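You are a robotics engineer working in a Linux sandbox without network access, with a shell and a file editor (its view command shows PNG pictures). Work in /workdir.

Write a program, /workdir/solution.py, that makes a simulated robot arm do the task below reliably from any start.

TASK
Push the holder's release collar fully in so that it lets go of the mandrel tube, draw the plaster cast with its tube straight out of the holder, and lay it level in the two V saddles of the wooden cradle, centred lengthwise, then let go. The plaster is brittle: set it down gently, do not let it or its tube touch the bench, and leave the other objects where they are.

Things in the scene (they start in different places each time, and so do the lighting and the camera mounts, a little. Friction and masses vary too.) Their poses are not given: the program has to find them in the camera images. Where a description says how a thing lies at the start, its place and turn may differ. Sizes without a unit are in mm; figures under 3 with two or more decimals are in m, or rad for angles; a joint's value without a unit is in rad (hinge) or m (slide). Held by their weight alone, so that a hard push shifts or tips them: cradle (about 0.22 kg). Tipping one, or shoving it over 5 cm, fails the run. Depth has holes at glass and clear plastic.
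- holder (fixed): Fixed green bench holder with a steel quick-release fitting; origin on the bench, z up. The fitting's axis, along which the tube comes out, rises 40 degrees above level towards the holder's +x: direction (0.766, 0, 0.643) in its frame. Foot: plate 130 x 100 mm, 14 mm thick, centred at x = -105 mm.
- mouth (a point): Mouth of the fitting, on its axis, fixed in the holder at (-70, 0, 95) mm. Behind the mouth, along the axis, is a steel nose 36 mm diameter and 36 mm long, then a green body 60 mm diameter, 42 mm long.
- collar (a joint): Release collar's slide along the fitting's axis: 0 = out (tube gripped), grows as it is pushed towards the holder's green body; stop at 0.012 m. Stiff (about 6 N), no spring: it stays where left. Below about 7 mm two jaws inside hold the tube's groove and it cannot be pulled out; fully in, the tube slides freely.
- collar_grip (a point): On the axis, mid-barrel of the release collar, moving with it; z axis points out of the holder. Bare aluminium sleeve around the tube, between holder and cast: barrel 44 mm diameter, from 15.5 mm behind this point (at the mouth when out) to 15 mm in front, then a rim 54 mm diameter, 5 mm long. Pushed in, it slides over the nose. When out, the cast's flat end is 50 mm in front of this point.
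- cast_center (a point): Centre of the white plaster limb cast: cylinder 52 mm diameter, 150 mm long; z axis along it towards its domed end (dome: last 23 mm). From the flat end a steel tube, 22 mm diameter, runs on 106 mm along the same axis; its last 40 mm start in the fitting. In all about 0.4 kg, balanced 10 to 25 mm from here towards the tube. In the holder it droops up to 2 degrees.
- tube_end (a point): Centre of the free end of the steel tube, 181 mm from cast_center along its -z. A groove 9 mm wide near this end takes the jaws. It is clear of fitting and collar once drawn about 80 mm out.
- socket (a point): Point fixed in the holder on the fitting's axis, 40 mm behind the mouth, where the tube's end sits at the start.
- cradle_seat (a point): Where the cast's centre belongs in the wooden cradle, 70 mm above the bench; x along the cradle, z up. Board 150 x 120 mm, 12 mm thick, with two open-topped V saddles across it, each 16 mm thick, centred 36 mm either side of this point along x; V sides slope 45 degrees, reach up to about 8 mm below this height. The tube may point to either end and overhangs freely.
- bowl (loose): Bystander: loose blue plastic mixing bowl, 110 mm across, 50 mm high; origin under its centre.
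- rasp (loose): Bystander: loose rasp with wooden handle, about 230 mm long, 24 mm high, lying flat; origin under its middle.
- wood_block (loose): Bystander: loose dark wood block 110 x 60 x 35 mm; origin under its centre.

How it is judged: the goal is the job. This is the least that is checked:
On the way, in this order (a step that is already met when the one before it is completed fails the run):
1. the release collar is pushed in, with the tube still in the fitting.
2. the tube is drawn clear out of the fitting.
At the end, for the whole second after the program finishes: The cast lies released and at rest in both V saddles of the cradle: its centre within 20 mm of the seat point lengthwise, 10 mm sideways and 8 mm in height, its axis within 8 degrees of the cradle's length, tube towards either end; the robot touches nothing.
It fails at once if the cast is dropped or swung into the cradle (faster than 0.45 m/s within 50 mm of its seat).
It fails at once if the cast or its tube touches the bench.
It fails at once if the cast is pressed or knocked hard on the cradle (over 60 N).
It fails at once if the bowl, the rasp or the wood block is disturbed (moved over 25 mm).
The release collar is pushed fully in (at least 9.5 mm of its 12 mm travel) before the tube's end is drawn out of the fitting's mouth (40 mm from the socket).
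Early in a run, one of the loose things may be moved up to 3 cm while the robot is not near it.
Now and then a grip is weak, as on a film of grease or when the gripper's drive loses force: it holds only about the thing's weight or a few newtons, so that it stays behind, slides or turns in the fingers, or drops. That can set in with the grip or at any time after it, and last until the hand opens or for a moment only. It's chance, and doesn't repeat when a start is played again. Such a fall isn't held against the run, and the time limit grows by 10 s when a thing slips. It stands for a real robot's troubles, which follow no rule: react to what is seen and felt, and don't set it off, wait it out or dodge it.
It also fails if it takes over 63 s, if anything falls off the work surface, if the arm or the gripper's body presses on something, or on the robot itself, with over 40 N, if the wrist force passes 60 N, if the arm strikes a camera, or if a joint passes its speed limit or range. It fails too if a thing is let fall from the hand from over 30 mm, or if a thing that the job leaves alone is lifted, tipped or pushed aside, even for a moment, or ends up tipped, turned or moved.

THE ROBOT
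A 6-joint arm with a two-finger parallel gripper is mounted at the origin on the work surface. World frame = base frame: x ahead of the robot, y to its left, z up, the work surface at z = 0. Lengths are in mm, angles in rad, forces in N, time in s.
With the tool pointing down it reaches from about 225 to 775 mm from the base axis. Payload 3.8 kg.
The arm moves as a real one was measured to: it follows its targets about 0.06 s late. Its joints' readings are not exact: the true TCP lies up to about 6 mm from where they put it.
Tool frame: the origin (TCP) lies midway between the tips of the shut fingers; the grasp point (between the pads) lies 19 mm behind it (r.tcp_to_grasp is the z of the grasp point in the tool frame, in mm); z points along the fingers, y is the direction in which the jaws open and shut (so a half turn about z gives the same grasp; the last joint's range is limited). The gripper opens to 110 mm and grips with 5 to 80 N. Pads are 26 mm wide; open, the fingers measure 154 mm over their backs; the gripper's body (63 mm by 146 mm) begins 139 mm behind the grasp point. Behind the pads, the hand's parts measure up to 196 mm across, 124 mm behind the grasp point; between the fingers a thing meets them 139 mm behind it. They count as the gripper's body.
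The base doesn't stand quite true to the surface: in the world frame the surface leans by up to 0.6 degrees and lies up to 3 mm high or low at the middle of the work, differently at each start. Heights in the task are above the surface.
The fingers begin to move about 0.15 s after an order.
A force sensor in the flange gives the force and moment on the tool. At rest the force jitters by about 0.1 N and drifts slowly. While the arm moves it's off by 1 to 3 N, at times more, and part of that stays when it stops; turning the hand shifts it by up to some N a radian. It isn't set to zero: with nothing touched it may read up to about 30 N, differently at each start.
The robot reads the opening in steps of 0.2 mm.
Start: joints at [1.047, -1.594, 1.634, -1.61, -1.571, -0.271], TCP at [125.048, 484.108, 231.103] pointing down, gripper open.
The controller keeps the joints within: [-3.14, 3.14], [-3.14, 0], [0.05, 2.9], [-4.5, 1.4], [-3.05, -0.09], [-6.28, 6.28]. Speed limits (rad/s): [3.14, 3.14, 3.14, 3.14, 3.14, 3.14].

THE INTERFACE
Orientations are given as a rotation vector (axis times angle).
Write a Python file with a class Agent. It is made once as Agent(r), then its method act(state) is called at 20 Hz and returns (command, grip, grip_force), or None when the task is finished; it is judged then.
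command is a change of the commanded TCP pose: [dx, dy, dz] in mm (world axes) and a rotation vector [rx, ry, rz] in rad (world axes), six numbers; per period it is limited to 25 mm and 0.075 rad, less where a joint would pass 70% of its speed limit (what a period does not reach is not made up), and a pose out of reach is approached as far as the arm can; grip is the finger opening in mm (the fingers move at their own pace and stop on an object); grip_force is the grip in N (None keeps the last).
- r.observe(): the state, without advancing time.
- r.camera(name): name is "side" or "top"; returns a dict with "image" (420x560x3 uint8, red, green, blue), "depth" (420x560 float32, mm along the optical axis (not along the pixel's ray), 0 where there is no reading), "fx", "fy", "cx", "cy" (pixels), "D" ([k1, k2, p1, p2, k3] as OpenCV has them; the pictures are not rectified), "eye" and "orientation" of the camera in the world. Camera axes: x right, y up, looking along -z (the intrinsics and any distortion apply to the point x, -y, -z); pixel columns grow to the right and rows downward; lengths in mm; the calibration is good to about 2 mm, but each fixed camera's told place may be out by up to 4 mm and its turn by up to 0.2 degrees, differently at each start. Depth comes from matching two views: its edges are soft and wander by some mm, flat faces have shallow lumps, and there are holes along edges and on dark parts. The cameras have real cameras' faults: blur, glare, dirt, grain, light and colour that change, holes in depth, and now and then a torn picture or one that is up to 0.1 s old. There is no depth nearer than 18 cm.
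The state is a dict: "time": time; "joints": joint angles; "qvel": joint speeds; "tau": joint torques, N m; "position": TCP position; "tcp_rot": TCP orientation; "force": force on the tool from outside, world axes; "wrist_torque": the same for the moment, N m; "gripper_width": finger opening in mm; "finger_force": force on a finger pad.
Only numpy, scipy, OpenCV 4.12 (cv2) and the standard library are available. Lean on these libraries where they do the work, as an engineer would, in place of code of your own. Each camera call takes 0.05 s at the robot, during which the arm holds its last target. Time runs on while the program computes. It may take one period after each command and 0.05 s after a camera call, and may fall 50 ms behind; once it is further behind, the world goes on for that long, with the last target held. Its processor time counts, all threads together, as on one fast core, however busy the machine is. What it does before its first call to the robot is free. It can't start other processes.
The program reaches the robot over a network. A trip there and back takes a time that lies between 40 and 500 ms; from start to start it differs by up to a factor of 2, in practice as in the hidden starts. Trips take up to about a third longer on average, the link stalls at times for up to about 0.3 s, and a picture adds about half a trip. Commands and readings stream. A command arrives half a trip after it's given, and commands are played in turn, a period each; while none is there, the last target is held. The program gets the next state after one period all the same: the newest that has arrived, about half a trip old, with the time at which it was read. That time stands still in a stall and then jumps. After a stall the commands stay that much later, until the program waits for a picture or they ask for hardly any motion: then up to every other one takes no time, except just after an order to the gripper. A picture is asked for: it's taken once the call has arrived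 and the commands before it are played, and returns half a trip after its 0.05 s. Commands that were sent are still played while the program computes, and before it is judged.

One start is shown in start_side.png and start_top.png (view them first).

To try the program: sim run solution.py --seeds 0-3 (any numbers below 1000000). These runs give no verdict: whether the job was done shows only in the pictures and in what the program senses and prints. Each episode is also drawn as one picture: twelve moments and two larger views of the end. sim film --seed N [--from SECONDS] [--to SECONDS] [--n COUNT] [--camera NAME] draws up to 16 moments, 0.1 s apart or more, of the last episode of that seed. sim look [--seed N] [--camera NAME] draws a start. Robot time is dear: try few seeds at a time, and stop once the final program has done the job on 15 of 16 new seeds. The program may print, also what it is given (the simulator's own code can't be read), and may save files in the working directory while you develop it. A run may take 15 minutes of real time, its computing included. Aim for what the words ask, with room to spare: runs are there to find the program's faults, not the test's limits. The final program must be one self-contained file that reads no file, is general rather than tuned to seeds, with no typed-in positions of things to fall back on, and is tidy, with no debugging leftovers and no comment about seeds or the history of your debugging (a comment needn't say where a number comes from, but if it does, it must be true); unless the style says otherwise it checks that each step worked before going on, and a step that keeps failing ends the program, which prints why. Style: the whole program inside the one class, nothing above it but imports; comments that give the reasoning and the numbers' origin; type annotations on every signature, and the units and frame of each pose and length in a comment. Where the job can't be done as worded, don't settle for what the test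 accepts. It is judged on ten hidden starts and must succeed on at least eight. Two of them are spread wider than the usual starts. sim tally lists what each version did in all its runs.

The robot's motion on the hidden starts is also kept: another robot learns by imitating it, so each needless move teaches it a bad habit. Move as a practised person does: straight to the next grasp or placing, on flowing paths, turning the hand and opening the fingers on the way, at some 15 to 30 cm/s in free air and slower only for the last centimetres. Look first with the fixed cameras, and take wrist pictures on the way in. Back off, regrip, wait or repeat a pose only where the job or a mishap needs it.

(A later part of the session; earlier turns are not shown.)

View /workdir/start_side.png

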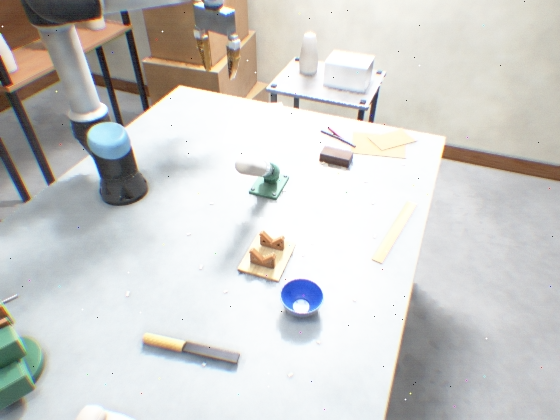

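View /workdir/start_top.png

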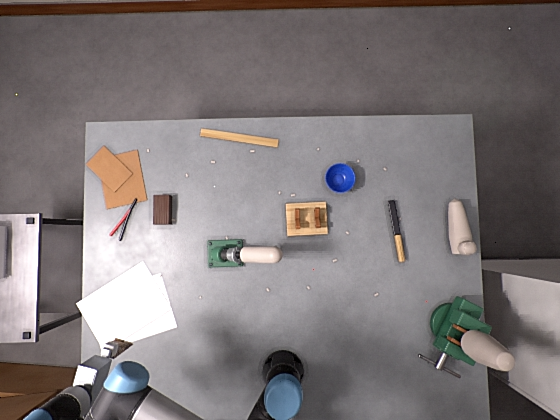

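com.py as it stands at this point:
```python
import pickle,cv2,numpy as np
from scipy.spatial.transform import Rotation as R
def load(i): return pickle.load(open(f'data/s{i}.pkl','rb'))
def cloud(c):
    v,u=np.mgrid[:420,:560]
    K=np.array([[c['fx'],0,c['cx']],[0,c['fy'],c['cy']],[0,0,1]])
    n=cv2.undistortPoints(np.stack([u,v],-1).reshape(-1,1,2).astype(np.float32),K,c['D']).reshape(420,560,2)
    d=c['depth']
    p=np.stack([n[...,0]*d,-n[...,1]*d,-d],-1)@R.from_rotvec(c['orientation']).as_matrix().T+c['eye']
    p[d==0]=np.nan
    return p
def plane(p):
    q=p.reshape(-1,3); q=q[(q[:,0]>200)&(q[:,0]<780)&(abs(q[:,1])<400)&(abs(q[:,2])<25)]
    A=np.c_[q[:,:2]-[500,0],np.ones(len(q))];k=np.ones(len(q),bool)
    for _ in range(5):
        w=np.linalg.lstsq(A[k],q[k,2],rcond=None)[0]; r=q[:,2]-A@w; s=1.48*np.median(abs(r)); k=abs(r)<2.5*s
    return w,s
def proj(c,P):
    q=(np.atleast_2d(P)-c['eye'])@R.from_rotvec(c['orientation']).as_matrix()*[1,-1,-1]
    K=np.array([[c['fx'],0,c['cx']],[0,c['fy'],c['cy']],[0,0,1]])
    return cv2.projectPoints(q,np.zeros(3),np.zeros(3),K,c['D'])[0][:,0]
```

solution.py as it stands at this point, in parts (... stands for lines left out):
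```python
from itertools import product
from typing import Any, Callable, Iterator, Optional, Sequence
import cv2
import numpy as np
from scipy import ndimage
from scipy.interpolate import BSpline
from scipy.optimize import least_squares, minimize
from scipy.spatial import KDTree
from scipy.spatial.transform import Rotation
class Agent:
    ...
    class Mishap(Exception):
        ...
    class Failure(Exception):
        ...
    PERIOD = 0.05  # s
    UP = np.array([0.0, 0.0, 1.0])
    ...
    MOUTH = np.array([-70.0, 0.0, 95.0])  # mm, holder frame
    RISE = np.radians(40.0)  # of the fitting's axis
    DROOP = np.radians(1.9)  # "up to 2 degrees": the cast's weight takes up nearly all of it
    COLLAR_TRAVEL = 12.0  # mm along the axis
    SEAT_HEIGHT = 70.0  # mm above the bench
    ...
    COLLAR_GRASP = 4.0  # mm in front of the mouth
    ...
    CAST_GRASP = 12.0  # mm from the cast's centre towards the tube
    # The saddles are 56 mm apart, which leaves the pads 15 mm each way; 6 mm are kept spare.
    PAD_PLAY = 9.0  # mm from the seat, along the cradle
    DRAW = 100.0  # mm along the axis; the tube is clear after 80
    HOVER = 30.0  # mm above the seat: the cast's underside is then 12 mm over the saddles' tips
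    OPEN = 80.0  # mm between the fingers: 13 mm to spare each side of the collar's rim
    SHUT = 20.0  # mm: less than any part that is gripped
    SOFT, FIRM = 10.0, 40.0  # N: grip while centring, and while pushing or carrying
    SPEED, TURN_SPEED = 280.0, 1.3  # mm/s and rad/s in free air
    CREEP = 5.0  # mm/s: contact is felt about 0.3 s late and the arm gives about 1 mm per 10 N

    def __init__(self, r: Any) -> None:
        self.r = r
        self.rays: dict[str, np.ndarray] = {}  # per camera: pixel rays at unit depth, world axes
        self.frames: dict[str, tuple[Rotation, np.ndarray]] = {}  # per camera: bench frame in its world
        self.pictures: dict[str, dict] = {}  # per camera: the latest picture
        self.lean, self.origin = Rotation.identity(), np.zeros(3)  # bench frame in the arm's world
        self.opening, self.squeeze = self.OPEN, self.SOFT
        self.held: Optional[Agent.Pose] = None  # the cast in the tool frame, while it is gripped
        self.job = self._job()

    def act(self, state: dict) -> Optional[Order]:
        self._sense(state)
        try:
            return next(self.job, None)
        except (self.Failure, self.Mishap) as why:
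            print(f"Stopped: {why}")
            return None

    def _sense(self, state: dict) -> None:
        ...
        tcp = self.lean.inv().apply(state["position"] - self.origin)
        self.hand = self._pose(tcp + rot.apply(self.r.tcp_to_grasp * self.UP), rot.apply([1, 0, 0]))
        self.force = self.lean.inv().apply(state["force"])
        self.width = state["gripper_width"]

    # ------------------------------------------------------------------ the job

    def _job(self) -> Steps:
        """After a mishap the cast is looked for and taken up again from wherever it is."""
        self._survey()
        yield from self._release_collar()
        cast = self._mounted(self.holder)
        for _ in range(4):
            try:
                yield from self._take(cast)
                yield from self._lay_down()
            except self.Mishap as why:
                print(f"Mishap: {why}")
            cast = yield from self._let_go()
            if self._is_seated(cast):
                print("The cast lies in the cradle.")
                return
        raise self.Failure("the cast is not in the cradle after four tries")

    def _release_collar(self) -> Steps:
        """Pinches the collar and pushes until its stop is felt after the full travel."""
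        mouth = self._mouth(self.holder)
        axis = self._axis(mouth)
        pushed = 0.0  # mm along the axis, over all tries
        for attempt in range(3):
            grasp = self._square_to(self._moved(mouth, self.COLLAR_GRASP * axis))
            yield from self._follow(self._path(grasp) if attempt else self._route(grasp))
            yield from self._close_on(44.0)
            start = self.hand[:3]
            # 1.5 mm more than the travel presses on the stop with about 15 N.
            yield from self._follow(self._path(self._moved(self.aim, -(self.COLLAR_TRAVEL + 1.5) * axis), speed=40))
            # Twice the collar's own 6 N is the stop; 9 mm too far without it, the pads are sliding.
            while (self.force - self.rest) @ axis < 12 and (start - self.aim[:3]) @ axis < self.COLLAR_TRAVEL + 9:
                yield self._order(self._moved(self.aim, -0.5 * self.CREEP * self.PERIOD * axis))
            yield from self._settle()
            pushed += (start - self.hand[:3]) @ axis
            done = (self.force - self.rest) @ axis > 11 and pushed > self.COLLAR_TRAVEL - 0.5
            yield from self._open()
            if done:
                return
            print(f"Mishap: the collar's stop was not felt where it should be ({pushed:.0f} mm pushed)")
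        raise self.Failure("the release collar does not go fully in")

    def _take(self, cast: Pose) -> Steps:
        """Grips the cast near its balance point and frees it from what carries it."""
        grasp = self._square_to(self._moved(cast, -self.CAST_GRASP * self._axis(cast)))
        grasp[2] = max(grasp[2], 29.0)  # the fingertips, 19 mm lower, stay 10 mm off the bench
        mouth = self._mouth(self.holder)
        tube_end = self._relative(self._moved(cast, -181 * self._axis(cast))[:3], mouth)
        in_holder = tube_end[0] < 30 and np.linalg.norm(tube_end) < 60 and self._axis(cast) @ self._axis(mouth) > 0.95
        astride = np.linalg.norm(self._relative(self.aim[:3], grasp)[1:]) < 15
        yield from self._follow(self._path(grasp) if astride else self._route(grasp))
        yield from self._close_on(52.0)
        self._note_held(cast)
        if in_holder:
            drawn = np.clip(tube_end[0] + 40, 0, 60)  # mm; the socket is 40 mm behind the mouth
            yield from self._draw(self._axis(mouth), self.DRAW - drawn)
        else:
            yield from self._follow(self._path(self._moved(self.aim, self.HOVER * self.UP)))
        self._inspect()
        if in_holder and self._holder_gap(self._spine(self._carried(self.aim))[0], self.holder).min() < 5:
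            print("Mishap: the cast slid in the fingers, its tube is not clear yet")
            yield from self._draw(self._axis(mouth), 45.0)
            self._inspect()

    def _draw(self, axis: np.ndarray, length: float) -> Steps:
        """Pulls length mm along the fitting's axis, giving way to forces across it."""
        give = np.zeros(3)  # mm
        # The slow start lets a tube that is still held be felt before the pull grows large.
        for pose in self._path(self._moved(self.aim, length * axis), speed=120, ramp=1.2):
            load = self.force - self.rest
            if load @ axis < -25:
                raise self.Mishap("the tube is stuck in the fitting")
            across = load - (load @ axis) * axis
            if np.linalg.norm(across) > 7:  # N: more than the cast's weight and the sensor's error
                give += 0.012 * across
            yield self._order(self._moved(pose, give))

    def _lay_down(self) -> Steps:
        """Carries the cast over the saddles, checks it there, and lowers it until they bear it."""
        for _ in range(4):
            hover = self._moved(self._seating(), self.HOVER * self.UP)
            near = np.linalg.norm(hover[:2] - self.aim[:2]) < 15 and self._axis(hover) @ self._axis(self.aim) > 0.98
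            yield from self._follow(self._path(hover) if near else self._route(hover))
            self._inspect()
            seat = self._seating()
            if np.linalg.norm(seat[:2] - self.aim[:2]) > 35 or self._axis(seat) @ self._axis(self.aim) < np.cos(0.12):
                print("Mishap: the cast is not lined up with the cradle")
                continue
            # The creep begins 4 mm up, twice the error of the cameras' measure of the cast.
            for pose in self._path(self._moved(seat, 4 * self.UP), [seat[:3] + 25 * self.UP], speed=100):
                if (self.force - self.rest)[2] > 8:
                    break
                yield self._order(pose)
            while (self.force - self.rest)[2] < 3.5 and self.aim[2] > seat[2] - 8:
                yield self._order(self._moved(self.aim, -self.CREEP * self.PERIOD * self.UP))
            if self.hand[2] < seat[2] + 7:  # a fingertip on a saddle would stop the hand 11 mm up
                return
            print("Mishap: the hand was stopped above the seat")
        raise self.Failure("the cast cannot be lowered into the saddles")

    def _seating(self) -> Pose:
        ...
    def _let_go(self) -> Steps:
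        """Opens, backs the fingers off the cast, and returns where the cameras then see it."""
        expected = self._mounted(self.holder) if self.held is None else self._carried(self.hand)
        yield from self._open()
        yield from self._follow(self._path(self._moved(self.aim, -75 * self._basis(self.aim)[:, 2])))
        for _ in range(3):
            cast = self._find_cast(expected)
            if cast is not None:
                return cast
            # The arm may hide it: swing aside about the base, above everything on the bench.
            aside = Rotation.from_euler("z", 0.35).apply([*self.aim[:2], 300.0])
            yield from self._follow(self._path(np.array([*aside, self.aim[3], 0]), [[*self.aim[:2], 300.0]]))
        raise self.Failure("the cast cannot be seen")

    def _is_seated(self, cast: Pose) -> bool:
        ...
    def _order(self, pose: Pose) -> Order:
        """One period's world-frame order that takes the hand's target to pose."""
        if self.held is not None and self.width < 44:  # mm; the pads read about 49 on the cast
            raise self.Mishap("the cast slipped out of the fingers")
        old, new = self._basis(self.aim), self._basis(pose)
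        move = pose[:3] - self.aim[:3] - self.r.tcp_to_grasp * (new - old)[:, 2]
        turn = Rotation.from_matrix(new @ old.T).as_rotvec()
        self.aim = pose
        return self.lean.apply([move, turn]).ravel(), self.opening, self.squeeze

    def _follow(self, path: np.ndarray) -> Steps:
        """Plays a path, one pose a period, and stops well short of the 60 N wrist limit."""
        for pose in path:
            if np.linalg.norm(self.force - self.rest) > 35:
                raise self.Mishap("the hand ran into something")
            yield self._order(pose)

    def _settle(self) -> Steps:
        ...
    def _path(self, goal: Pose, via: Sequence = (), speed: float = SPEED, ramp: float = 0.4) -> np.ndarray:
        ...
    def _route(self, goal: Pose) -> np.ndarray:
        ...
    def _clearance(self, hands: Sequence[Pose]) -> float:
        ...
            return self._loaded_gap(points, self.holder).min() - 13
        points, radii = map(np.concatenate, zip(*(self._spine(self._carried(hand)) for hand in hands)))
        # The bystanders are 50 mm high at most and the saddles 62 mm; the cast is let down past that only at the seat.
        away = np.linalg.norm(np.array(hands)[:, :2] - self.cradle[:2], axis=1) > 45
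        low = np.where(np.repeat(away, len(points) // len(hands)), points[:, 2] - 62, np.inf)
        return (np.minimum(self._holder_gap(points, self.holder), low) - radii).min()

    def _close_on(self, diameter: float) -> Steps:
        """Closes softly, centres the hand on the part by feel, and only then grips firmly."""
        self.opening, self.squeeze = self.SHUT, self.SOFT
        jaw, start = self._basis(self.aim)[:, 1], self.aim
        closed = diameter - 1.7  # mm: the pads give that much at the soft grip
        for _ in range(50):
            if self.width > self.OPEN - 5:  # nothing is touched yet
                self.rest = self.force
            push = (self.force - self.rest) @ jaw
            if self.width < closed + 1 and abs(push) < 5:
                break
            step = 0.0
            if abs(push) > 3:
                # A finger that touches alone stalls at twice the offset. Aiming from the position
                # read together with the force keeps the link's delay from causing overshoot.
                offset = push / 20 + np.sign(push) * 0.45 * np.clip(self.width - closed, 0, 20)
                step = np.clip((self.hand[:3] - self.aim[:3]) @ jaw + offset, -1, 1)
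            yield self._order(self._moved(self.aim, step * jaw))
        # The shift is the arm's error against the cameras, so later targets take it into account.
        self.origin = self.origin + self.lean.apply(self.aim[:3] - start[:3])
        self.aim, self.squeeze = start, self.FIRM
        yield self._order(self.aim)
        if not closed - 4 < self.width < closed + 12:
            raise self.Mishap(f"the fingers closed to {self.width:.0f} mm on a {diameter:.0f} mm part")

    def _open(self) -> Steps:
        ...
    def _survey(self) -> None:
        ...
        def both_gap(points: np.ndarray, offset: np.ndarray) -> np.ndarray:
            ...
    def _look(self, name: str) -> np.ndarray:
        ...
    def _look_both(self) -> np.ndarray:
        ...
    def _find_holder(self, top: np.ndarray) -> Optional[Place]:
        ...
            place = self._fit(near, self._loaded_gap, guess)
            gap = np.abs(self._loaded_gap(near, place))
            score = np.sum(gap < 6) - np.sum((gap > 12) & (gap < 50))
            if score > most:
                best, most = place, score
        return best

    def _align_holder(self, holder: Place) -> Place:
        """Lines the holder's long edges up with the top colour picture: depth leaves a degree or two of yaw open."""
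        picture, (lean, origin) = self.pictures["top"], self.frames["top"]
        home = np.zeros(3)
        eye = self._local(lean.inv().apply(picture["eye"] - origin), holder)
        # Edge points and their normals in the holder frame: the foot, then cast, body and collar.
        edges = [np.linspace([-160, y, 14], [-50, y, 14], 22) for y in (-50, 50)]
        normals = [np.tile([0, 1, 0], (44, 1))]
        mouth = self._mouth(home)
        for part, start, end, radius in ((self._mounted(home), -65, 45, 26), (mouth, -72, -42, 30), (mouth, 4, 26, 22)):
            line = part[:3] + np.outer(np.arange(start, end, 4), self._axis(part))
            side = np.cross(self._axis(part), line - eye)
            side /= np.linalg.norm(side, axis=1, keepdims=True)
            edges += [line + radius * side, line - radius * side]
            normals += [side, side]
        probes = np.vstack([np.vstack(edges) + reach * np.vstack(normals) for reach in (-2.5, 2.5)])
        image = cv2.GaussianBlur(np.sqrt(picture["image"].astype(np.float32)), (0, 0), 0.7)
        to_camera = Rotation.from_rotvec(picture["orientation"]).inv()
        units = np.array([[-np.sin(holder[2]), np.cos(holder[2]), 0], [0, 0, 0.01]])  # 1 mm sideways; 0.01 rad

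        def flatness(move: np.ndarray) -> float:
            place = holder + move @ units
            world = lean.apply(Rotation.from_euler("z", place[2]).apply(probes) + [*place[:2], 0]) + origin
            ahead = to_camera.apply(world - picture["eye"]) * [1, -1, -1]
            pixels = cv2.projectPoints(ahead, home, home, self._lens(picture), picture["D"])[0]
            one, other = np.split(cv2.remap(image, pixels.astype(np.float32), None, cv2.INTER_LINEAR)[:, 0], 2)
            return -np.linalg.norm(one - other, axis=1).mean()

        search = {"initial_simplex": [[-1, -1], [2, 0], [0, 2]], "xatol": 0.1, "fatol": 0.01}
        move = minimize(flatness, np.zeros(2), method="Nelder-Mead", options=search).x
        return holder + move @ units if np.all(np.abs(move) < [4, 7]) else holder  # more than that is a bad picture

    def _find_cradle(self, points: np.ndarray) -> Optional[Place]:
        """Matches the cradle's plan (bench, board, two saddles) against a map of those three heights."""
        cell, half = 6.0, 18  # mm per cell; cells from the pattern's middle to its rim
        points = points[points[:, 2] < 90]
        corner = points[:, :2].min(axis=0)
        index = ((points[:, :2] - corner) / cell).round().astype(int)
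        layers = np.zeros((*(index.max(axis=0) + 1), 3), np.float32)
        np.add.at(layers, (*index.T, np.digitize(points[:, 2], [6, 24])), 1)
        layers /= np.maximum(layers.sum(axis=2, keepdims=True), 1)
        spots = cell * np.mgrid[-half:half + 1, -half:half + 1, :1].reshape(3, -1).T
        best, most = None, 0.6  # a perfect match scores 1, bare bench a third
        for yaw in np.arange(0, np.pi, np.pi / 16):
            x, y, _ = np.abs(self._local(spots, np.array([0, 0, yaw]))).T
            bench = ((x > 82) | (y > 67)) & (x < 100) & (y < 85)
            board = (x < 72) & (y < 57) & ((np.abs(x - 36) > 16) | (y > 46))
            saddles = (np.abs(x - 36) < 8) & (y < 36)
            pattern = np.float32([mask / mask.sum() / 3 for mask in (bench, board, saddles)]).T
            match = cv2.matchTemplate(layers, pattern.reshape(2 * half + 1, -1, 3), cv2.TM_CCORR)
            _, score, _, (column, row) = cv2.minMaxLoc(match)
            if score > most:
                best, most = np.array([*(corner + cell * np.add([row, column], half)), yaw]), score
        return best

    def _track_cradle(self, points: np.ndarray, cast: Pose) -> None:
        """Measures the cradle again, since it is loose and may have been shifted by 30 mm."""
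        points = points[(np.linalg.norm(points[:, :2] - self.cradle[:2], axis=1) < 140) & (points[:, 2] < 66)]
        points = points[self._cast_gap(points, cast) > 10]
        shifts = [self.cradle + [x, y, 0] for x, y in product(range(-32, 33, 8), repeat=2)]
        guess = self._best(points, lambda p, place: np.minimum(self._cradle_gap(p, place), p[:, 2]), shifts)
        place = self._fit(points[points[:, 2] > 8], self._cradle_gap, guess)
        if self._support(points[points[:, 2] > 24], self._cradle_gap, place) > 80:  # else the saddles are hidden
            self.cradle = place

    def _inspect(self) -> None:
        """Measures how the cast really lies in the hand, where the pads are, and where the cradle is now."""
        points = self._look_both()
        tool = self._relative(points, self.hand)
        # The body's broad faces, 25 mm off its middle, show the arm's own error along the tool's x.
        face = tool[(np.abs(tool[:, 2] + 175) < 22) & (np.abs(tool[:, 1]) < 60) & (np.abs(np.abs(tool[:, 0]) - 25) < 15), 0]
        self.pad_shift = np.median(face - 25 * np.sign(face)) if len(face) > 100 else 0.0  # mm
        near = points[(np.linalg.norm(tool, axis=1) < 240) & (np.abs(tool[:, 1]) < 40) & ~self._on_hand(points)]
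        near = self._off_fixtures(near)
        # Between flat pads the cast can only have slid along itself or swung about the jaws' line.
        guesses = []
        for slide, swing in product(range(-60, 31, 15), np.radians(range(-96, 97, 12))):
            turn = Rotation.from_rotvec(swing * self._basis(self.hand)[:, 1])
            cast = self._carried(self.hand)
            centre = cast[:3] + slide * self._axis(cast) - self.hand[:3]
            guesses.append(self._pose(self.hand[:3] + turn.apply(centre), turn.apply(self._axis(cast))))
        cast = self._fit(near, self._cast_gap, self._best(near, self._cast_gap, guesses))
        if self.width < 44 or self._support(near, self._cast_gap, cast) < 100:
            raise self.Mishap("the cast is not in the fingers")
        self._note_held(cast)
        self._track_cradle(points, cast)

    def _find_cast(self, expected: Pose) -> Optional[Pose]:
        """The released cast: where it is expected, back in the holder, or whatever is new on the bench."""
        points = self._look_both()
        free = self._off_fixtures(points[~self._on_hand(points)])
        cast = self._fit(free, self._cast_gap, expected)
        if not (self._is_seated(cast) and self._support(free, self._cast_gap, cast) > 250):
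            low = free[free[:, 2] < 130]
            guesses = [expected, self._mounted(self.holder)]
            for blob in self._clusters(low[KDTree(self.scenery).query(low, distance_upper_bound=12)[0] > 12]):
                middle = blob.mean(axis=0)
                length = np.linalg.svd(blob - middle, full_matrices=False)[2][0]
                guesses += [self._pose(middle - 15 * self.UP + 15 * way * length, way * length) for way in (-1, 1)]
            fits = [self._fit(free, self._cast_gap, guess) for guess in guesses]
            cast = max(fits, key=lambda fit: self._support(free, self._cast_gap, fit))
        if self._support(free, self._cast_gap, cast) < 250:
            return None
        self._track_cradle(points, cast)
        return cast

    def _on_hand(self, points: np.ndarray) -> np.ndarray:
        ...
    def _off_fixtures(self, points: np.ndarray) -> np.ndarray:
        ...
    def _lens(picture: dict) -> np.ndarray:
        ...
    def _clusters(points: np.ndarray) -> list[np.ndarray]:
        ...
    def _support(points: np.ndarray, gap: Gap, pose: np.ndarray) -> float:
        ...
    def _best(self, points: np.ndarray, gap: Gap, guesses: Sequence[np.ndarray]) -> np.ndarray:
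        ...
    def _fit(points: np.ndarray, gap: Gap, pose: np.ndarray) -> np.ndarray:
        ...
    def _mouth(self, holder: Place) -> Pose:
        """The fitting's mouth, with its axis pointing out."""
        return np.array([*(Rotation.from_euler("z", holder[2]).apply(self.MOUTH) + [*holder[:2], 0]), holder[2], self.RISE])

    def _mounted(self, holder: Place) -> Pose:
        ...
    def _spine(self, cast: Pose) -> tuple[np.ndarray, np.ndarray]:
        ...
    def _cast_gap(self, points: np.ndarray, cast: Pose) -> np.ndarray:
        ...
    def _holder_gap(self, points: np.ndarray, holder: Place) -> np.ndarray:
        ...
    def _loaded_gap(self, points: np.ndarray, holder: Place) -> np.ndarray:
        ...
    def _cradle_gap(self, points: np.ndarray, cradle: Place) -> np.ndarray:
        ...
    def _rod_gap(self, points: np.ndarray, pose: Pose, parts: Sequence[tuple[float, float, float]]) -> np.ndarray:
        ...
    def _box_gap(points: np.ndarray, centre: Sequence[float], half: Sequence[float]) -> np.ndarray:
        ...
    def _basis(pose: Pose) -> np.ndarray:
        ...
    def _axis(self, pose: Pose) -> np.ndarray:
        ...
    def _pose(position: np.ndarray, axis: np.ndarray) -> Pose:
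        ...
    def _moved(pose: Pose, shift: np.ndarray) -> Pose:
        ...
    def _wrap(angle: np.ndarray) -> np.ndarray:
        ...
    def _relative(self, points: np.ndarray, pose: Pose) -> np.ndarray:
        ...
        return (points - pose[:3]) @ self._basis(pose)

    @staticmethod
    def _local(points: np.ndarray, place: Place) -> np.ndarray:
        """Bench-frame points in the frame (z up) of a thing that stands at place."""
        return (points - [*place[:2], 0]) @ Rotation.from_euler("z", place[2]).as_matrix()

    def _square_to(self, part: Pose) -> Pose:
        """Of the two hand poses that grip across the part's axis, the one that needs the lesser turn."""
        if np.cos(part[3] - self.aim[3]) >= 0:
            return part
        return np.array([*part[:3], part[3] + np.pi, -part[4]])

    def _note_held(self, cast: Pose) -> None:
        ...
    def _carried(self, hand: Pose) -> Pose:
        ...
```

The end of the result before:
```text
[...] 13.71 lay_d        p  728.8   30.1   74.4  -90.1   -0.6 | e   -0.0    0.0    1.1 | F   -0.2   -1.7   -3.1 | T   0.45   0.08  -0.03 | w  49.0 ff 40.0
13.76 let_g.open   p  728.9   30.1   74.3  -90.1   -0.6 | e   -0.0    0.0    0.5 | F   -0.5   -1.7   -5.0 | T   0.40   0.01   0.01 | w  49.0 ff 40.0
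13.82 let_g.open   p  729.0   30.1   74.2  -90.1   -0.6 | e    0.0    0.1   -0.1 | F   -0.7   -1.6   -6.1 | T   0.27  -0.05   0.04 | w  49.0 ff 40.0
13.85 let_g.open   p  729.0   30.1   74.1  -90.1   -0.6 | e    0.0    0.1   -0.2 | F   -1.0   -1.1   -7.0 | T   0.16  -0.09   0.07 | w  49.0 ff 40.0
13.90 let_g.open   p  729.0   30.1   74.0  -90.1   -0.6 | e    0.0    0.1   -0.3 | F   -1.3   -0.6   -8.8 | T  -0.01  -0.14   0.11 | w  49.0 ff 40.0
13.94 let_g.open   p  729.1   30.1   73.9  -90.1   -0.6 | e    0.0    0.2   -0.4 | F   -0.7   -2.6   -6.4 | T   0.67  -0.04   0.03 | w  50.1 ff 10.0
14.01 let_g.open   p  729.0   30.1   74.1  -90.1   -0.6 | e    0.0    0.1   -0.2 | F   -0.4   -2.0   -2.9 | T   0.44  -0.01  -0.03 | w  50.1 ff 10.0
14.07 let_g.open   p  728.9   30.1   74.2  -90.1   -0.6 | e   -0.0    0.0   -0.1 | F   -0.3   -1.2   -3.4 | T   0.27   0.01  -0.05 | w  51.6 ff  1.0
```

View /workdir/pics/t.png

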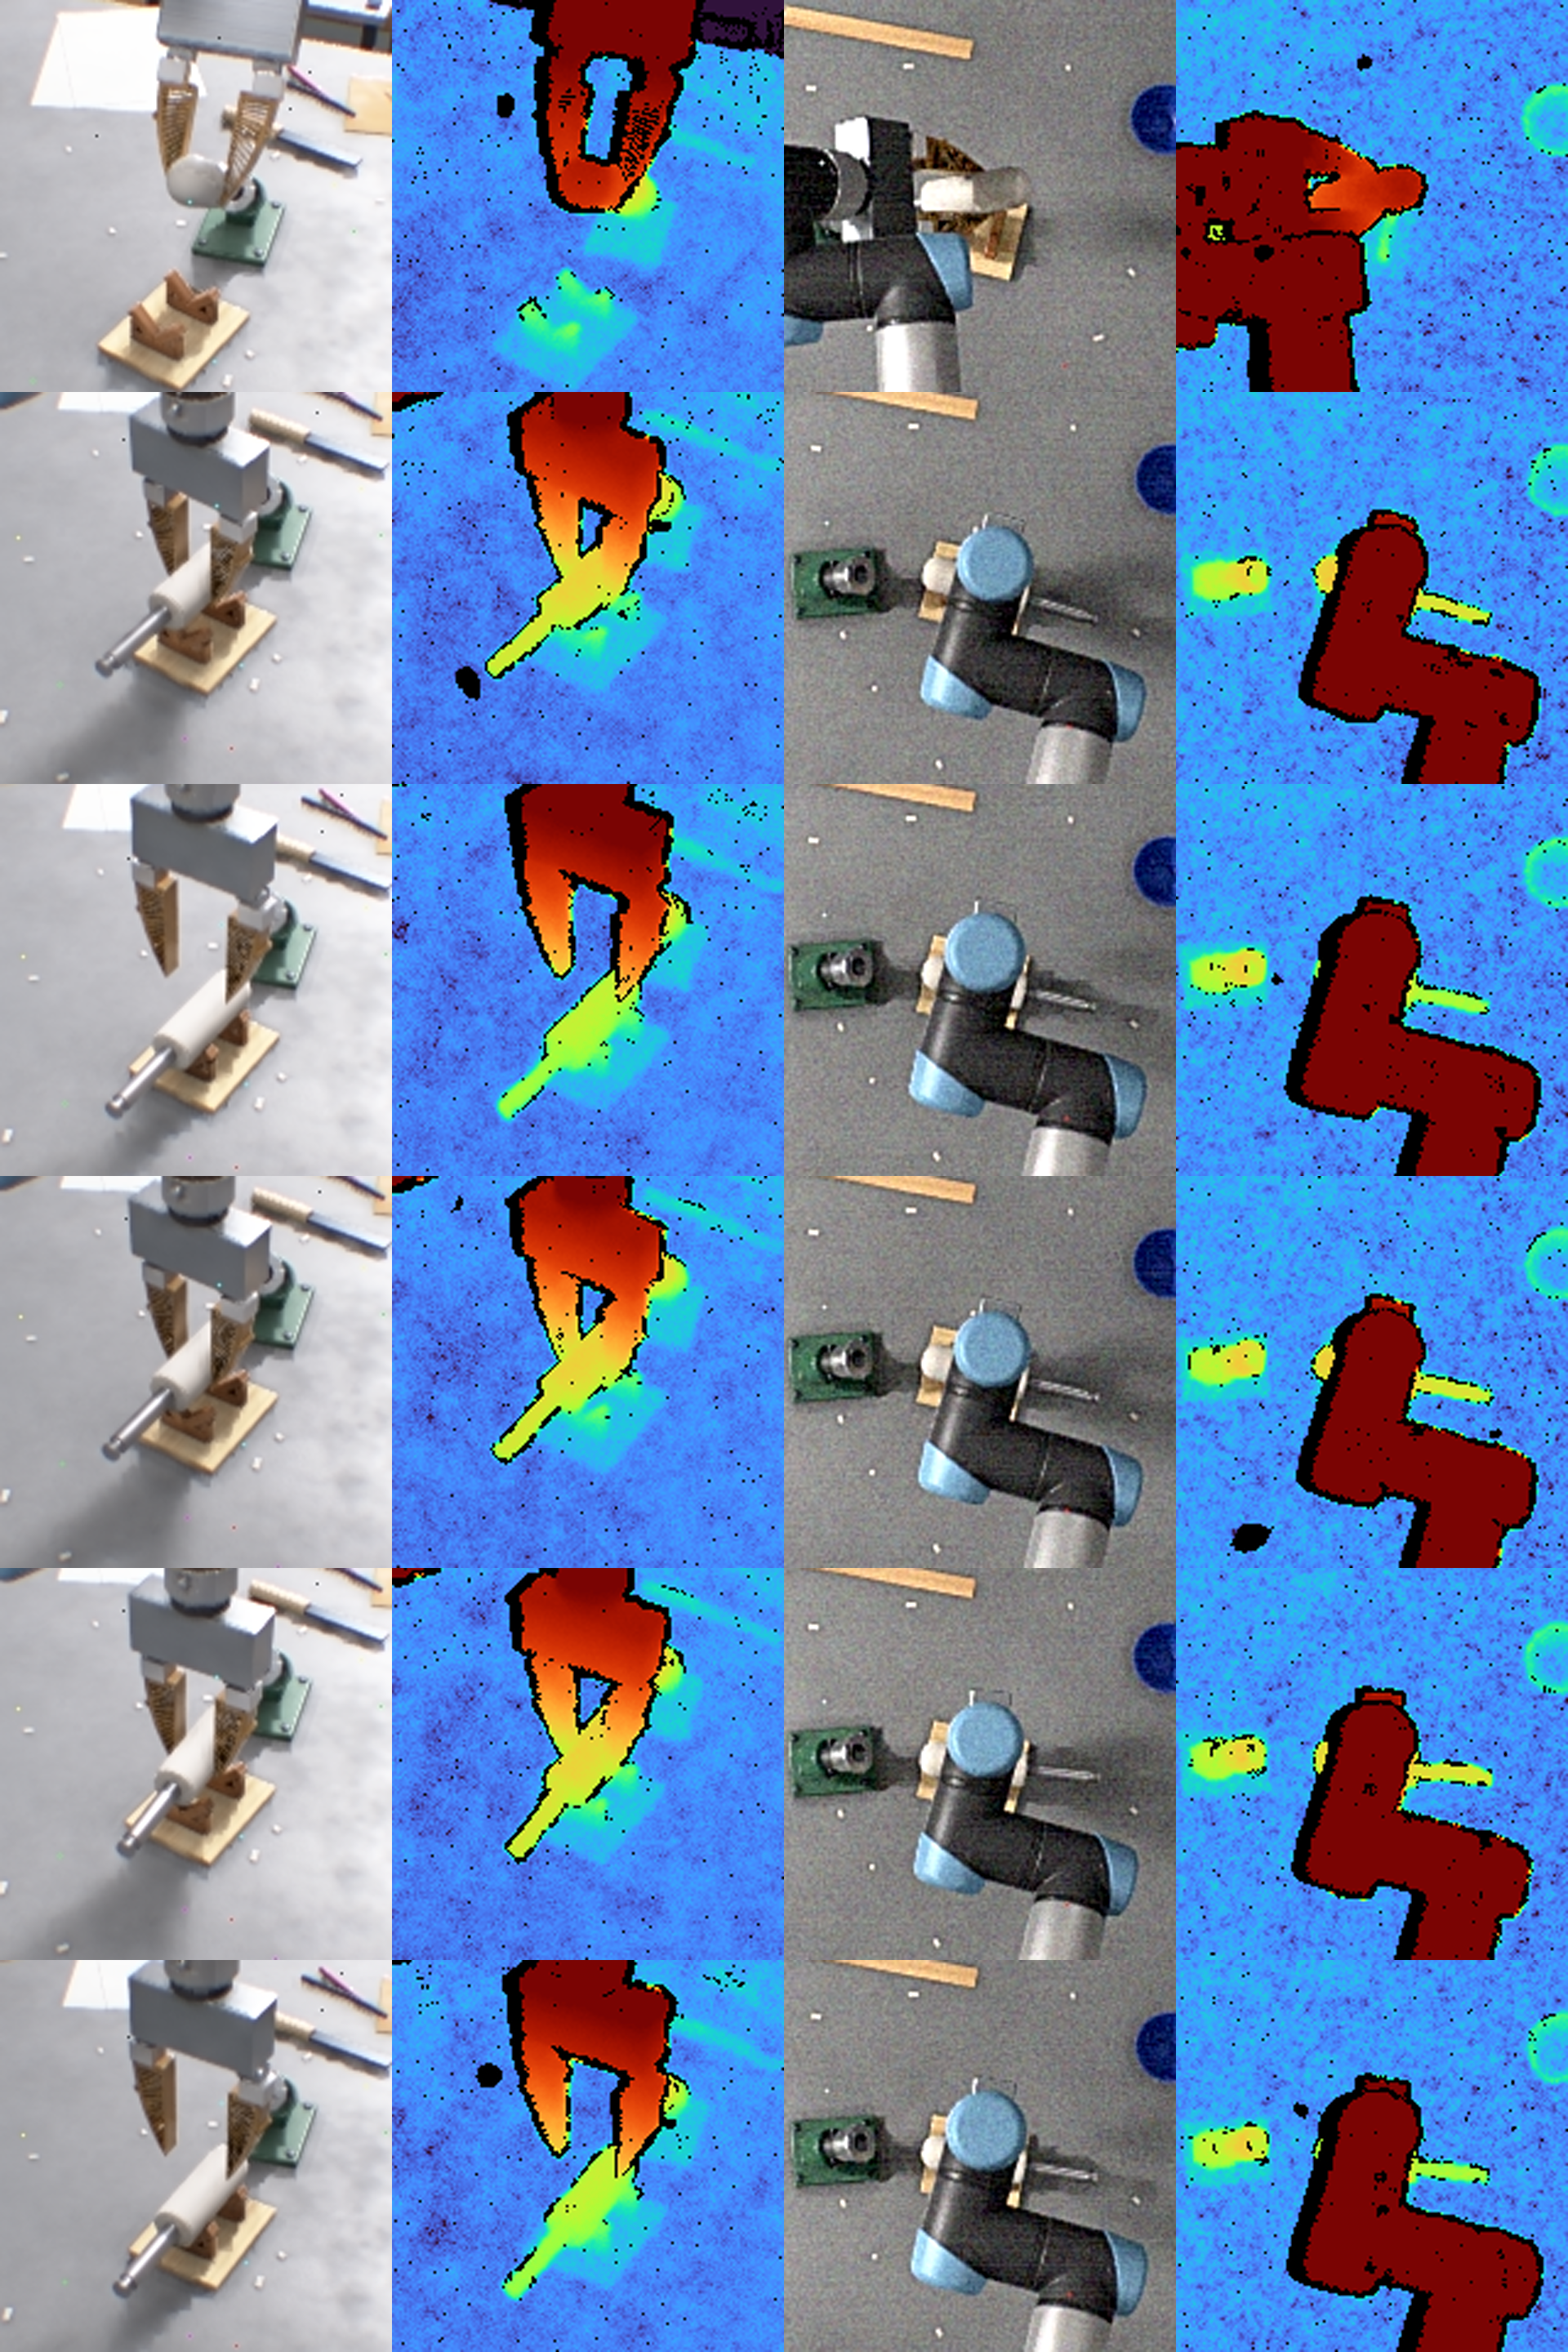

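```bash
cd /workdir; python3 - <<'E'
s=open('solution.py').read()
a=s.index('    def _align_holder');b=s.index('    def _find_cradle')
s=s[:a]+'''    def _align_holder(self, holder: Place) -> Place:
        """Lines the holder's long edges up with the top colour picture: depth leaves a degree or two of yaw open."""
        home = np.zeros(3)
        eye, mouth = self._local(self._eye("top"), holder), self._mouth(home)
        # Edge points and their normals in the holder frame: the foot, then cast, body and collar.
        edges = [np.linspace([-160, y, 14], [-50, y, 14], 22) for y in (-50, 50)]
        normals = [np.tile([0, 1, 0], (44, 1))]
        for part, start, end, radius in ((self._mounted(home), -65, 45, 26), (mouth, -72, -42, 30), (mouth, 4, 26, 22)):
            line = part[:3] + np.outer(np.arange(start, end, 4), self._axis(part))
            side = np.cross(self._axis(part), line - eye)
            side /= np.linalg.norm(side, axis=1, keepdims=True)
            edges += [line + radius * side, line - radius * side]
            normals += [side, side]
        probes = np.vstack([np.vstack(edges) + reach * np.vstack(normals) for reach in (-2.5, 2.5)])
        image = self._softened("top")

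        def contrast(place: np.ndarray) -> float:
            one, other = np.split(self._sample("top", image, self._placed(probes, place)), 2)
            return np.linalg.norm(one - other, axis=1).sum()

        return self._sharpen(holder, contrast, np.array([[-np.sin(holder[2]), np.cos(holder[2]), 0], [0, 0, 0.01]]))

    def _align_cradle(self, cradle: Place) -> Place:
        """Lines the board's outline up with both colour pictures: in depth, what is above it smears over it."""
        normals = np.repeat([[1, 0, 0], [-1, 0, 0], [0, 1, 0], [0, -1, 0]], 25, axis=0)  # cradle frame
        rim = (normals + np.cross(normals, self.UP) * np.tile(np.linspace(-0.92, 0.92, 25), 4)[:, None]) * [75, 60, 0]
        views = []
        for name, picture in self.pictures.items():
            # The outline is the lower edge of a side that faces the camera, else the upper edge.
            far = np.sum((self._local(self._eye(name), cradle) - rim) * normals, axis=1) < 0
            edges = rim + np.outer(far, 12 * self.UP)
            spots = self._placed(edges, cradle)
            seen = self._sample(name, cv2.erode(picture["depth"], None), spots) > self._ahead(name, spots)[:, 2] - 35
            views.append((name, self._softened(name), np.vstack([(edges + reach * normals)[seen] for reach in (-3, 3)])))

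        def contrast(place: np.ndarray) -> float:
            total = 0.0
            for name, image, probes in views:
                # Red less blue tells wood from the grey bench, in shadow too.
                inside, outside = np.split(self._sample(name, image, self._placed(probes, place)) @ [1, 0, -1], 2)
                total += np.sum(inside - outside)
            return total

        return self._sharpen(cradle, contrast, np.diag([1, 1, 0.015]))

    @staticmethod
    def _sharpen(place: Place, contrast: Callable[[Place], float], units: np.ndarray) -> Place:
        """The place of most contrast nearby; each row of units is a change that moves the edges about 1 mm."""
        start = np.vstack([-np.ones(len(units)), 2 * np.eye(len(units))])
        # The slight pull to the start keeps the depth's answer where glare leaves no edges.
        move = minimize(lambda move: 0.05 * move @ move - contrast(place + move @ units), start[0], method="Nelder-Mead",
                        options={"initial_simplex": start, "xatol": 0.15, "fatol": 1.0}).x
        return place + move @ units if np.abs(move).max() < 10 else place

    def _softened(self, name: str) -> np.ndarray:
        """The latest colour picture with its grain smoothed, and its dark edges weighted up."""
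        return cv2.GaussianBlur(np.sqrt(self.pictures[name]["image"].astype(np.float32)), (0, 0), 0.7)

    def _eye(self, name: str) -> np.ndarray:
        lean, origin = self.frames[name]
        return lean.inv().apply(self.pictures[name]["eye"] - origin)

    def _ahead(self, name: str, points: np.ndarray) -> np.ndarray:
        """Bench-frame points in OpenCV's camera frame: x right, y down, z the depth."""
        camera = self.frames[name][0].inv() * Rotation.from_rotvec(self.pictures[name]["orientation"])
        return (points - self._eye(name)) @ camera.as_matrix() * [1, -1, -1]

    def _sample(self, name: str, image: np.ndarray, points: np.ndarray) -> np.ndarray:
        """The values of one camera's image where bench-frame points appear in it."""
        picture, still = self.pictures[name], np.zeros(3)
        pixels = cv2.projectPoints(self._ahead(name, points), still, still, self._lens(picture), picture["D"])[0]
        return cv2.remap(image, pixels.astype(np.float32), None, cv2.INTER_LINEAR)[:, 0]

'''+s[b:]
s=s.replace("            self.cradle = place\n","            self.cradle = self._align_cradle(place)\n")
open('solution.py','w').write(s)
E
cat > an2.py <<'E'
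from com import *
import sys,solution,time
T=[]
for fn in sys.argv[1:]:
  P=pickle.load(open(fn,'rb'))
  class Rb:
    tcp_to_grasp=-18.9;k=-1
    def camera(s,n):s.k+=1;return P[s.k][1]
    def observe(s):return P[s.k][2]
  class A(solution.Agent):
    def _align_cradle(s,c):
        t=time.process_time();r=super()._align_cradle(c);t=time.process_time()-t;pics=s.pictures;o=[]
        for n in pics: s.pictures={n:pics[n]};o.append(super()._align_cradle(c))
        s.pictures=pics;f=lambda v:(v*[1,1,57.3]).round(1)
        print('depth',f(c),'col',f(r),'side',f(o[0]-r),'top',f(o[1]-r),round(t,3));return r
  a=A(Rb());a._survey();print(fn);a._align_cradle(a.cradle)
  while a.r.k<len(P)-2:
    a.held=np.array([12.,0,0,0,0])
    if P[a.r.k+2][2]['gripper_width']<60:a._inspect()
    else:
        a._sense(P[a.r.k+2][2]);e=a._carried(a.hand);e[2]=70;k=a._find_cast(e);seat=np.array([*a.cradle[:2],70,a.cradle[2],0])
        print('   cast',a._relative(k[:3],seat).round(1),np.degrees([a._wrap(2*(k[3]-seat[3]))/2,k[4]]).round(1))
E
python3 an2.py data/r_{313,967,1647,8033}.pkl
```

```text
Traceback (most recent call last):
  File "/workdir/an2.py", line 16, in <module>
    a=A(Rb());a._survey();print(fn);a._align_cradle(a.cradle)
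              ~~~~~~~~~^^
  File "/workdir/solution.py", line 343, in _survey
    holder = self._align_holder(holder)
  File "/workdir/solution.py", line 430, in _align_holder
    return self._sharpen(holder, contrast, np.array([[-np.sin(holder[2]), np.cos(holder[2]), 0], [0, 0, 0.01]]))
           ~~~~~~~~~~~~~^^^^^^^^^^^^^^^^^^^^^^^^^^^^^^^^^^^^^^^^^^^^^^^^^^^^^^^^^^^^^^^^^^^^^^^^^^^^^^^^^^^^^^^^
  File "/workdir/solution.py", line 460, in _sharpen
    move = minimize(lambda move: 0.05 * move @ move - contrast(place + move @ units), start[0], method="Nelder-Mead",
           ~~~~~~~~^^^^^^^^^^^^^^^^^^^^^^^^^^^^^^^^^^^^^^^^^^^^^^^^^^^^^^^^^^^^^^^^^^^^^^^^^^^^^^^^^^^^^^^^^^^^^^^^^^
  File "/workdir/solution.py", line 460, in <lambda>
    move = minimize(lambda move: 0.05 * move @ move - contrast(place + move @ units), start[0], method="Nelder-Mead",
                                                      ~~~~~~~~^^^^^^^^^^^^^^^^^^^^^^
  File "/workdir/solution.py", line 427, in contrast
    one, other = np.split(self._sample("top", image, self._placed(probes, place)), 2)
                                                     ^^^^^^^^^^^^
AttributeError: 'A' object has no attribute '_placed'. Did you mean: 'Place'?
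```

```bash
cd /workdir; python3 - <<'E'
s=open('solution.py').read()
s=s.replace('''    def _square_to(''','''    @staticmethod
    def _placed(points: np.ndarray, place: Place) -> np.ndarray:
        """Points of a thing that stands at place, from its own frame to the bench frame."""
        return points @ Rotation.from_euler("z", -place[2]).as_matrix() + [*place[:2], 0]

    def _square_to(''')
s=s.replace('''*(Rotation.from_euler("z", holder[2]).apply(self.MOUTH) + [*holder[:2], 0]),''','*self._placed(self.MOUTH, holder),')
open('solution.py','w').write(s)
E
python3 an2.py data/r_{313,967,1647,8033}.pkl
```

```text
data/r_313.pkl
depth [548.4  -9.6  74.9] col [549.7 -11.2  76.7] side [ 0.9  0.1 -0.2] top [-0.9 -0.2  0. ] 0.03
depth [566.2  -0.6  76.8] col [565.4  -1.7  76.6] side [0.5 1.  0. ] top [-2.8  0.1  1.2] 0.027
depth [565.3  -2.3  78.9] col [ 5.657e+02 -3.000e-01  7.660e+01] side [ 0.4 -0.3  0.4] top [0.6 0.5 0.5] 0.03
depth [563.6  -3.6  84.6] col [563.9  -1.9  79.1] side [-0.2 -0.5  0.1] top [0.4 1.6 3.4] 0.028
   cast [2.5 1.3 0.7] [-0.9  0.3]
depth [566.8  -1.2  82.9] col [ 5.659e+02 -3.000e-01  7.860e+01] side [-0.3 -0.6  0.1] top [ 1.9 -0.4  3. ] 0.024
depth [564.7  -0.8  80.5] col [566.   -0.8  78.8] side [-0.2  0.5 -0.4] top [-1.2  0.6  1.3] 0.028
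depth [560.6  -1.7  86. ] col [561.8  -0.7  82.6] side [ 0.   0.6 -0.2] top [-1.2  0.6  2.5] 0.028
   cast [ 4.5  1.2 -1. ] [-1.  2.]
data/r_967.pkl
depth [481.2  62.7  98.2] col [481.   63.2  97.2] side [ 0.4  0.  -0.2] top [-0.3 -0.6 -0. ] 0.041
depth [484.9  45.2  95. ] col [483.   46.9  97.6] side [ 2.  -0.1 -0.8] top [-0.3  0.2 -1.1] 0.023
depth [482.7  44.4 100.4] col [484.7  46.   96.9] side [0.1 0.2 0.1] top [-1.6 -0.9  1.2] 0.029
depth [481.6  44.6  98.7] col [483.6  45.6  97.1] side [0.2 0.5 0.6] top [-0.9 -0.3  0.6] 0.036
   cast [-3.1  1.4  1.8] [0.5 1.1]
data/r_1647.pkl
depth [711.7  31.9  86.6] col [713.3  30.5  86.9] side [0.4 2.2 0.1] top [-7.4 -2.4  1. ] 0.033
depth [733.   21.6  87.2] col [737.3  20.8  86.7] side [-0.2  1.4  0.4] top [-1.1 -3.6 -0.2] 0.038
depth [730.4  21.5  88.3] col [736.4  22.1  87.6] side [0.  0.2 0.2] top [-6.6 -1.3 -0.1] 0.034
depth [730.2  20.7  91. ] col [734.9  22.3  88.1] side [-0.4  0.1  0.3] top [-2.8 -5.5  2. ] 0.029
   cast [-4.1 -3.   0.9] [-0.   0.9]
data/r_8033.pkl
depth [667.9 -35.5  79.5] col [665.7 -34.6  80.1] side [ 0.1  0.3 -0.1] top [ 0.2 -0.4 -0.2] 0.036
depth [684.7 -43.6  79.5] col [686.9 -43.1  80.1] side [ 0.1  0.5 -0.1] top [-0.2 -0.2  0.4] 0.03
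depth [684.3 -43.4  82. ] col [686.4 -43.2  80.5] side [ 0.1  0.4 -0.1] top [-2.8 -1.5  0.8] 0.028
depth [679.7 -43.9  83.2] col [683.  -42.2  83.2] side [0.1 0.1 0.2] top [-2.1 -2.4  0.8] 0.034
   cast [-5.7  1.6  1.3] [-0.9  1.2]
```

```bash
cd /workdir; cat > ed.py <<'E'
class Ed:
    def __enter__(s): s.t=open('solution.py').read();return s
    def r(s,a,b): assert s.t.count(a)==1,(s.t.count(a),a);s.t=s.t.replace(a,b)
    def span(s,a,b,new): i=s.t.index(a);j=s.t.index(b,i);s.t=s.t[:i]+new+s.t[j:]
    def __exit__(s,e,*a):
        if e is None: open('solution.py','w').write(s.t)
E
python3 - <<'E'
from ed import Ed
with Ed() as e:
    e.span('    def _job(','    def _take(','''    def _job(self) -> Steps:
        """After a mishap the cast is looked for and the job goes on from wherever it is."""
        self._survey()
        cast = self._mounted(self.holder)
        for _ in range(5):
            try:
                if self.locked:
                    yield from self._release_collar()
                yield from self._take(cast)
                yield from self._lay_down()
            except self.Mishap as why:
                print(f"Mishap: {why}")
            if self.held is None:
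                yield from self._open()
                if self.locked:
                    continue
            cast = yield from self._let_go()
            if self._is_seated(cast):
                print("The cast lies in the cradle.")
                return
        raise self.Failure("the cast is not in the cradle after five tries")

    def _release_collar(self) -> Steps:
        """Pinches the collar and pushes until its stop is felt after the full travel."""
        mouth = self._mouth(self.holder)
        axis = self._axis(mouth)
        yield from self._grip(self._moved(mouth, self.COLLAR_GRASP * axis), 44.0)
        start = self.aim[:3]
        # 2 mm more than the travel presses on the stop with about 15 N.
        yield from self._follow(self._path(self._moved(self.aim, -(self.COLLAR_TRAVEL + 2) * axis), speed=40))
        yield from self._settle()
        # Twice the collar's own 6 N is the stop; 8 mm too far without it, the pads are sliding.
        while (self.force - self.rest) @ axis < 12 and (start - self.aim[:3]) @ axis < self.COLLAR_TRAVEL + 8:
            yield self._order(self._moved(self.aim, -self.CREEP * self.PERIOD * axis))
        self.pushed += (start - self.hand[:3]) @ axis
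        if (self.force - self.rest) @ axis < 12 or self.pushed < self.COLLAR_TRAVEL - 1:
            raise self.Mishap("the collar's stop was not felt at the end of its travel")
        self.locked = False
        yield from self._open()

''')
    e.r('''        grasp = self._square_to(self._moved(cast, -self.CAST_GRASP * self._axis(cast)))
''','''        grasp = self._moved(cast, -self.CAST_GRASP * self._axis(cast))
''')
    e.span('        astride = np','        self._note_held(cast)','        yield from self._grip(grasp, 52.0)\n')
    e.span('    def _close_on(','        self.opening, self.squeeze = self.SHUT','''    def _grip(self, part: Pose, diameter: float) -> Steps:
        """Goes to a round part, closes softly, centres the hand on it by feel, and only then grips firmly."""
        grasp = self._square_to(part)
        astride = np.linalg.norm(self._relative(self.aim[:3], grasp)[1:]) < 20 and self._axis(grasp) @ self._axis(self.aim) > 0.98
        yield from self._follow(self._path(grasp) if astride else self._route(grasp))
''')
    e.r('''        self.job = self._job()''','''        self.locked = True  # until the collar's stop has been felt
        self.pushed = 0.0  # mm that the hand has pushed the collar, over all tries
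        self.job = self._job()''')
    e.r('''                raise self.Mishap("the tube is stuck''','''                self.locked = True
                raise self.Mishap("the tube is stuck''')
    e.r('raise self.Mishap("the hand ran','raise self.Failure("the hand ran')
    e.r('except (self.Failure, self.Mishap) as','except self.Failure as')
    e.span('        if self.width < 44 or self._support','    def _find_cast','''        if self.width < self.LOST:
            raise self.Mishap("the cast slipped out of the fingers")
        if self._support(near, self._cast_gap, cast) > 100:  # else it is hidden, and the last measure stands
            self._note_held(cast)
            # The pads hold it square; and on their middle, which is about as sure as the cameras are.
            self.held[1] /= 2
            self.held[3] = np.pi * np.round(self.held[3] / np.pi)
        self._track_cradle(points, self._carried(self.hand))

''')
    e.r("self.width < 44:  # mm; the pads read about 49 on the cast","self.width < self.LOST:")
    e.r("    SOFT, FIRM = 10.0, 40.0","    LOST = 45.0  # mm: the opening reads about 49 with the cast gripped, so below this it is gone\n    SOFT, FIRM = 7.0, 40.0")
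    e.r("diameter - 1.7","diameter - 1.6")
    e.r("[2] < 3.5 and","[2] < 5 and")
    e.r('''        yield from self._open()
        yield from self._follow(self._path(self._moved(self.aim, -75 * self._basis(self.aim)[:, 2])))
''','''        yield from self._open()
        if self.aim[2] < 140:  # mm; higher up, the hand is clear of a lying cast as it is
            yield from self._follow(self._path(self._moved(self.aim, -75 * self._basis(self.aim)[:, 2])))
''')
    e.r('''            views.append((name''','''            if seen.any():
                views.append((name''')
E
cat solution.py tail.py > dev.py; sim run dev.py --seeds 4-11 | grep -v -e drawn -e printed
```

```text
seed 4: ran (18.62 s, 0.54 s of it while the program computed)
  peaks (forces smoothed over 0.04 s; joint_speed as a share of its limit): {'wrist_N': 22.17, 'joint_speed': 0.43}
    10.1 insp held [9.5, -1.0, 1.8, 0.0, 0.9] pad -2.5 dcradle [19.1, -9.6, -0.1]
    12.2 insp held [11.8, -0.8, -0.1, -0.0, -0.1] pad 1.6 dcradle [0.1, -0.2, 0.3]
    16.4 found [-2.2, 0.0, -0.7] yaw 0.6 rise 1.4 exp z 69.4 dcradle [-0.0, 0.1, -0.1]
    The cast lies in the cradle.
    data/r_3014 origin [ 5.5 -0.4  6.9] {'relea.grip': 16, 'relea.settl': 13, 'relea.open': 17, 'let_g.open': 26}
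seed 5: ran (17.85 s, 0.55 s of it while the program computed)
  peaks (forces smoothed over 0.04 s; joint_speed as a share of its limit): {'wrist_N': 18.0, 'joint_speed': 0.26}
    9.3 insp held [10.7, -0.3, 1.3, 0.0, -0.1] pad -3.4 dcradle [-26.1, 10.4, -1.7]
    12.3 insp held [15.3, -0.4, 3.0, 0.0, -0.3] pad -0.2 dcradle [0.1, -0.1, 0.6]
    15.8 found [-3.9, -0.8, 0.9] yaw -1.1 rise 1.7 exp z 69.4 dcradle [1.4, -1.1, -0.1]
    The cast lies in the cradle.
    data/r_9332 origin [ 3.7 -1.3 -2.3] {'relea.grip': 22, 'relea.settl': 13, 'relea.open': 19, 'let_g.open': 10}
seed 6: ran (18.74 s, 0.57 s of it while the program computed)
  peaks (forces smoothed over 0.04 s; joint_speed as a share of its limit): {'wrist_N': 20.03, 'joint_speed': 0.27}
    9.9 insp held [11.4, -0.1, 0.9, -0.0, 1.5] pad -5.9 dcradle [23.6, -3.4, 2.9]
    12.6 insp held [14.0, -0.4, 1.8, 0.0, 2.2] pad -2.6 dcradle [0.7, 0.5, -1.2]
    16.4 found [-9.1, 2.6, -0.7] yaw -1.6 rise -0.9 exp z 72.1 dcradle [-2.9, -0.2, 1.6]
    The cast lies in the cradle.
    data/r_1688 origin [1.5 0.3 2.9] {'relea.grip': 14, 'relea.settl': 11, 'relea': 14, 'relea.open': 21, 'lay_d.follo': 10, 'let_g.open': 25}
seed 7: ran (18.49 s, 0.53 s of it while the program computed)
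  peaks (forces smoothed over 0.04 s; joint_speed as a share of its limit): {'wrist_N': 21.45, 'joint_speed': 0.32}
    9.3 insp held [10.4, 0.2, 0.3, -0.0, 0.1] pad -2.2 dcradle [-15.7, -9.4, 0.3]
    11.9 insp held [11.2, 0.9, 3.1, -0.0, 0.3] pad 1.1 dcradle [2.3, 1.9, -0.7]
    16.3 found [-0.2, -1.0, 2.8] yaw 1.3 rise 0.3 exp z 68.8 dcradle [0.0, 0.0, 0.0]
    The cast lies in the cradle.
    data/r_8734 origin [ 3.3 -1.3 -3.6] {'relea.grip': 15, 'relea.settl': 13, 'relea.open': 22, 'take.grip': 10, 'let_g.open': 11}
seed 8: ran (18.5 s, 0.56 s of it while the program computed)
  peaks (forces smoothed over 0.04 s; joint_speed as a share of its limit): {'wrist_N': 20.23, 'joint_speed': 0.32}
    9.8 insp held [7.8, -0.4, 0.3, -0.0, 0.7] pad 0.1 dcradle [17.2, 1.6, 0.6]
    12.1 insp held [10.5, 0.2, -2.6, 0.0, -0.3] pad 3.0 dcradle [-0.2, -0.8, 0.5]
    16.2 found [-0.0, 0.8, 1.3] yaw -0.8 rise 0.2 exp z 69.7 dcradle [0.0, -0.3, 0.2]
    The cast lies in the cradle.
    data/r_2788 origin [ 2.3 -0.3  3.7] {'relea.grip': 15, 'relea.follo': 10, 'relea.settl': 17, 'relea.open': 20, 'let_g.open': 22}
seed 9: ran (16.27 s, 0.56 s of it while the program computed)
  peaks (forces smoothed over 0.04 s; joint_speed as a share of its limit): {'wrist_N': 18.4, 'joint_speed': 0.46}
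    8.4 insp held [8.2, -1.5, -0.5, -0.0, 0.6] pad -2.8 dcradle [23.5, 6.1, 2.6]
    10.5 insp held [7.8, -2.0, 1.8, 0.0, 0.3] pad -1.8 dcradle [-1.9, 1.9, -0.1]
    14.2 found [-0.9, -0.4, 0.6] yaw 0.0 rise 0.5 exp z 69.2 dcradle [2.5, 0.4, -0.3]
    The cast lies in the cradle.
    data/r_2911 origin [3.4 0.2 4.1] {'relea.grip': 15, 'relea.settl': 15, 'relea.open': 19, 'take.draw': 10, 'let_g.open': 18}
seed 10: ran (17.19 s, 0.52 s of it while the program computed)
  peaks (forces smoothed over 0.04 s; joint_speed as a share of its limit): {'wrist_N': 15.81, 'joint_speed': 0.4}
    9.3 insp held [9.5, -0.8, 0.1, -0.0, 2.4] pad -4.2 dcradle [4.6, -21.5, 1.2]
    11.1 insp held [11.3, -1.2, 1.8, 0.0, -1.1] pad -1.0 dcradle [0.4, -0.4, 0.3]
    15.2 found [-2.9, 1.4, 0.2] yaw 0.3 rise 0.6 exp z 69.3 dcradle [-0.5, 0.2, -0.4]
    The cast lies in the cradle.
    data/r_3301 origin [3.7 0.2 7. ] {'relea.grip': 15, 'relea.settl': 11, 'relea': 13, 'relea.open': 16, 'let_g.open': 18}
seed 11: ran (19.89 s, 0.57 s of it while the program computed)
  peaks (forces smoothed over 0.04 s; joint_speed as a share of its limit): {'wrist_N': 28.22, 'joint_speed': 0.7}
    12.3 insp held [7.4, -0.2, 12.1, 0.0, 1.3] pad 2.6 dcradle [-11.0, 25.8, -0.2]
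    14.3 insp held [5.3, 1.0, 7.9, 0.0, -1.4] pad 3.5 dcradle [0.8, -1.5, 0.1]
    17.9 found [-2.0, 2.0, 0.5] yaw -1.3 rise 0.6 exp z 71.1 dcradle [-2.7, 0.1, -1.0]
    The cast lies in the cradle.
    data/r_1196 origin [ 1.8 -1.4  0.5] {'relea.grip': 15, 'relea.follo': 28, 'relea.settl': 24, 'relea': 25, 'relea.open': 27, 'take.draw': 14, 'let_g.open': 15}
8 run
```

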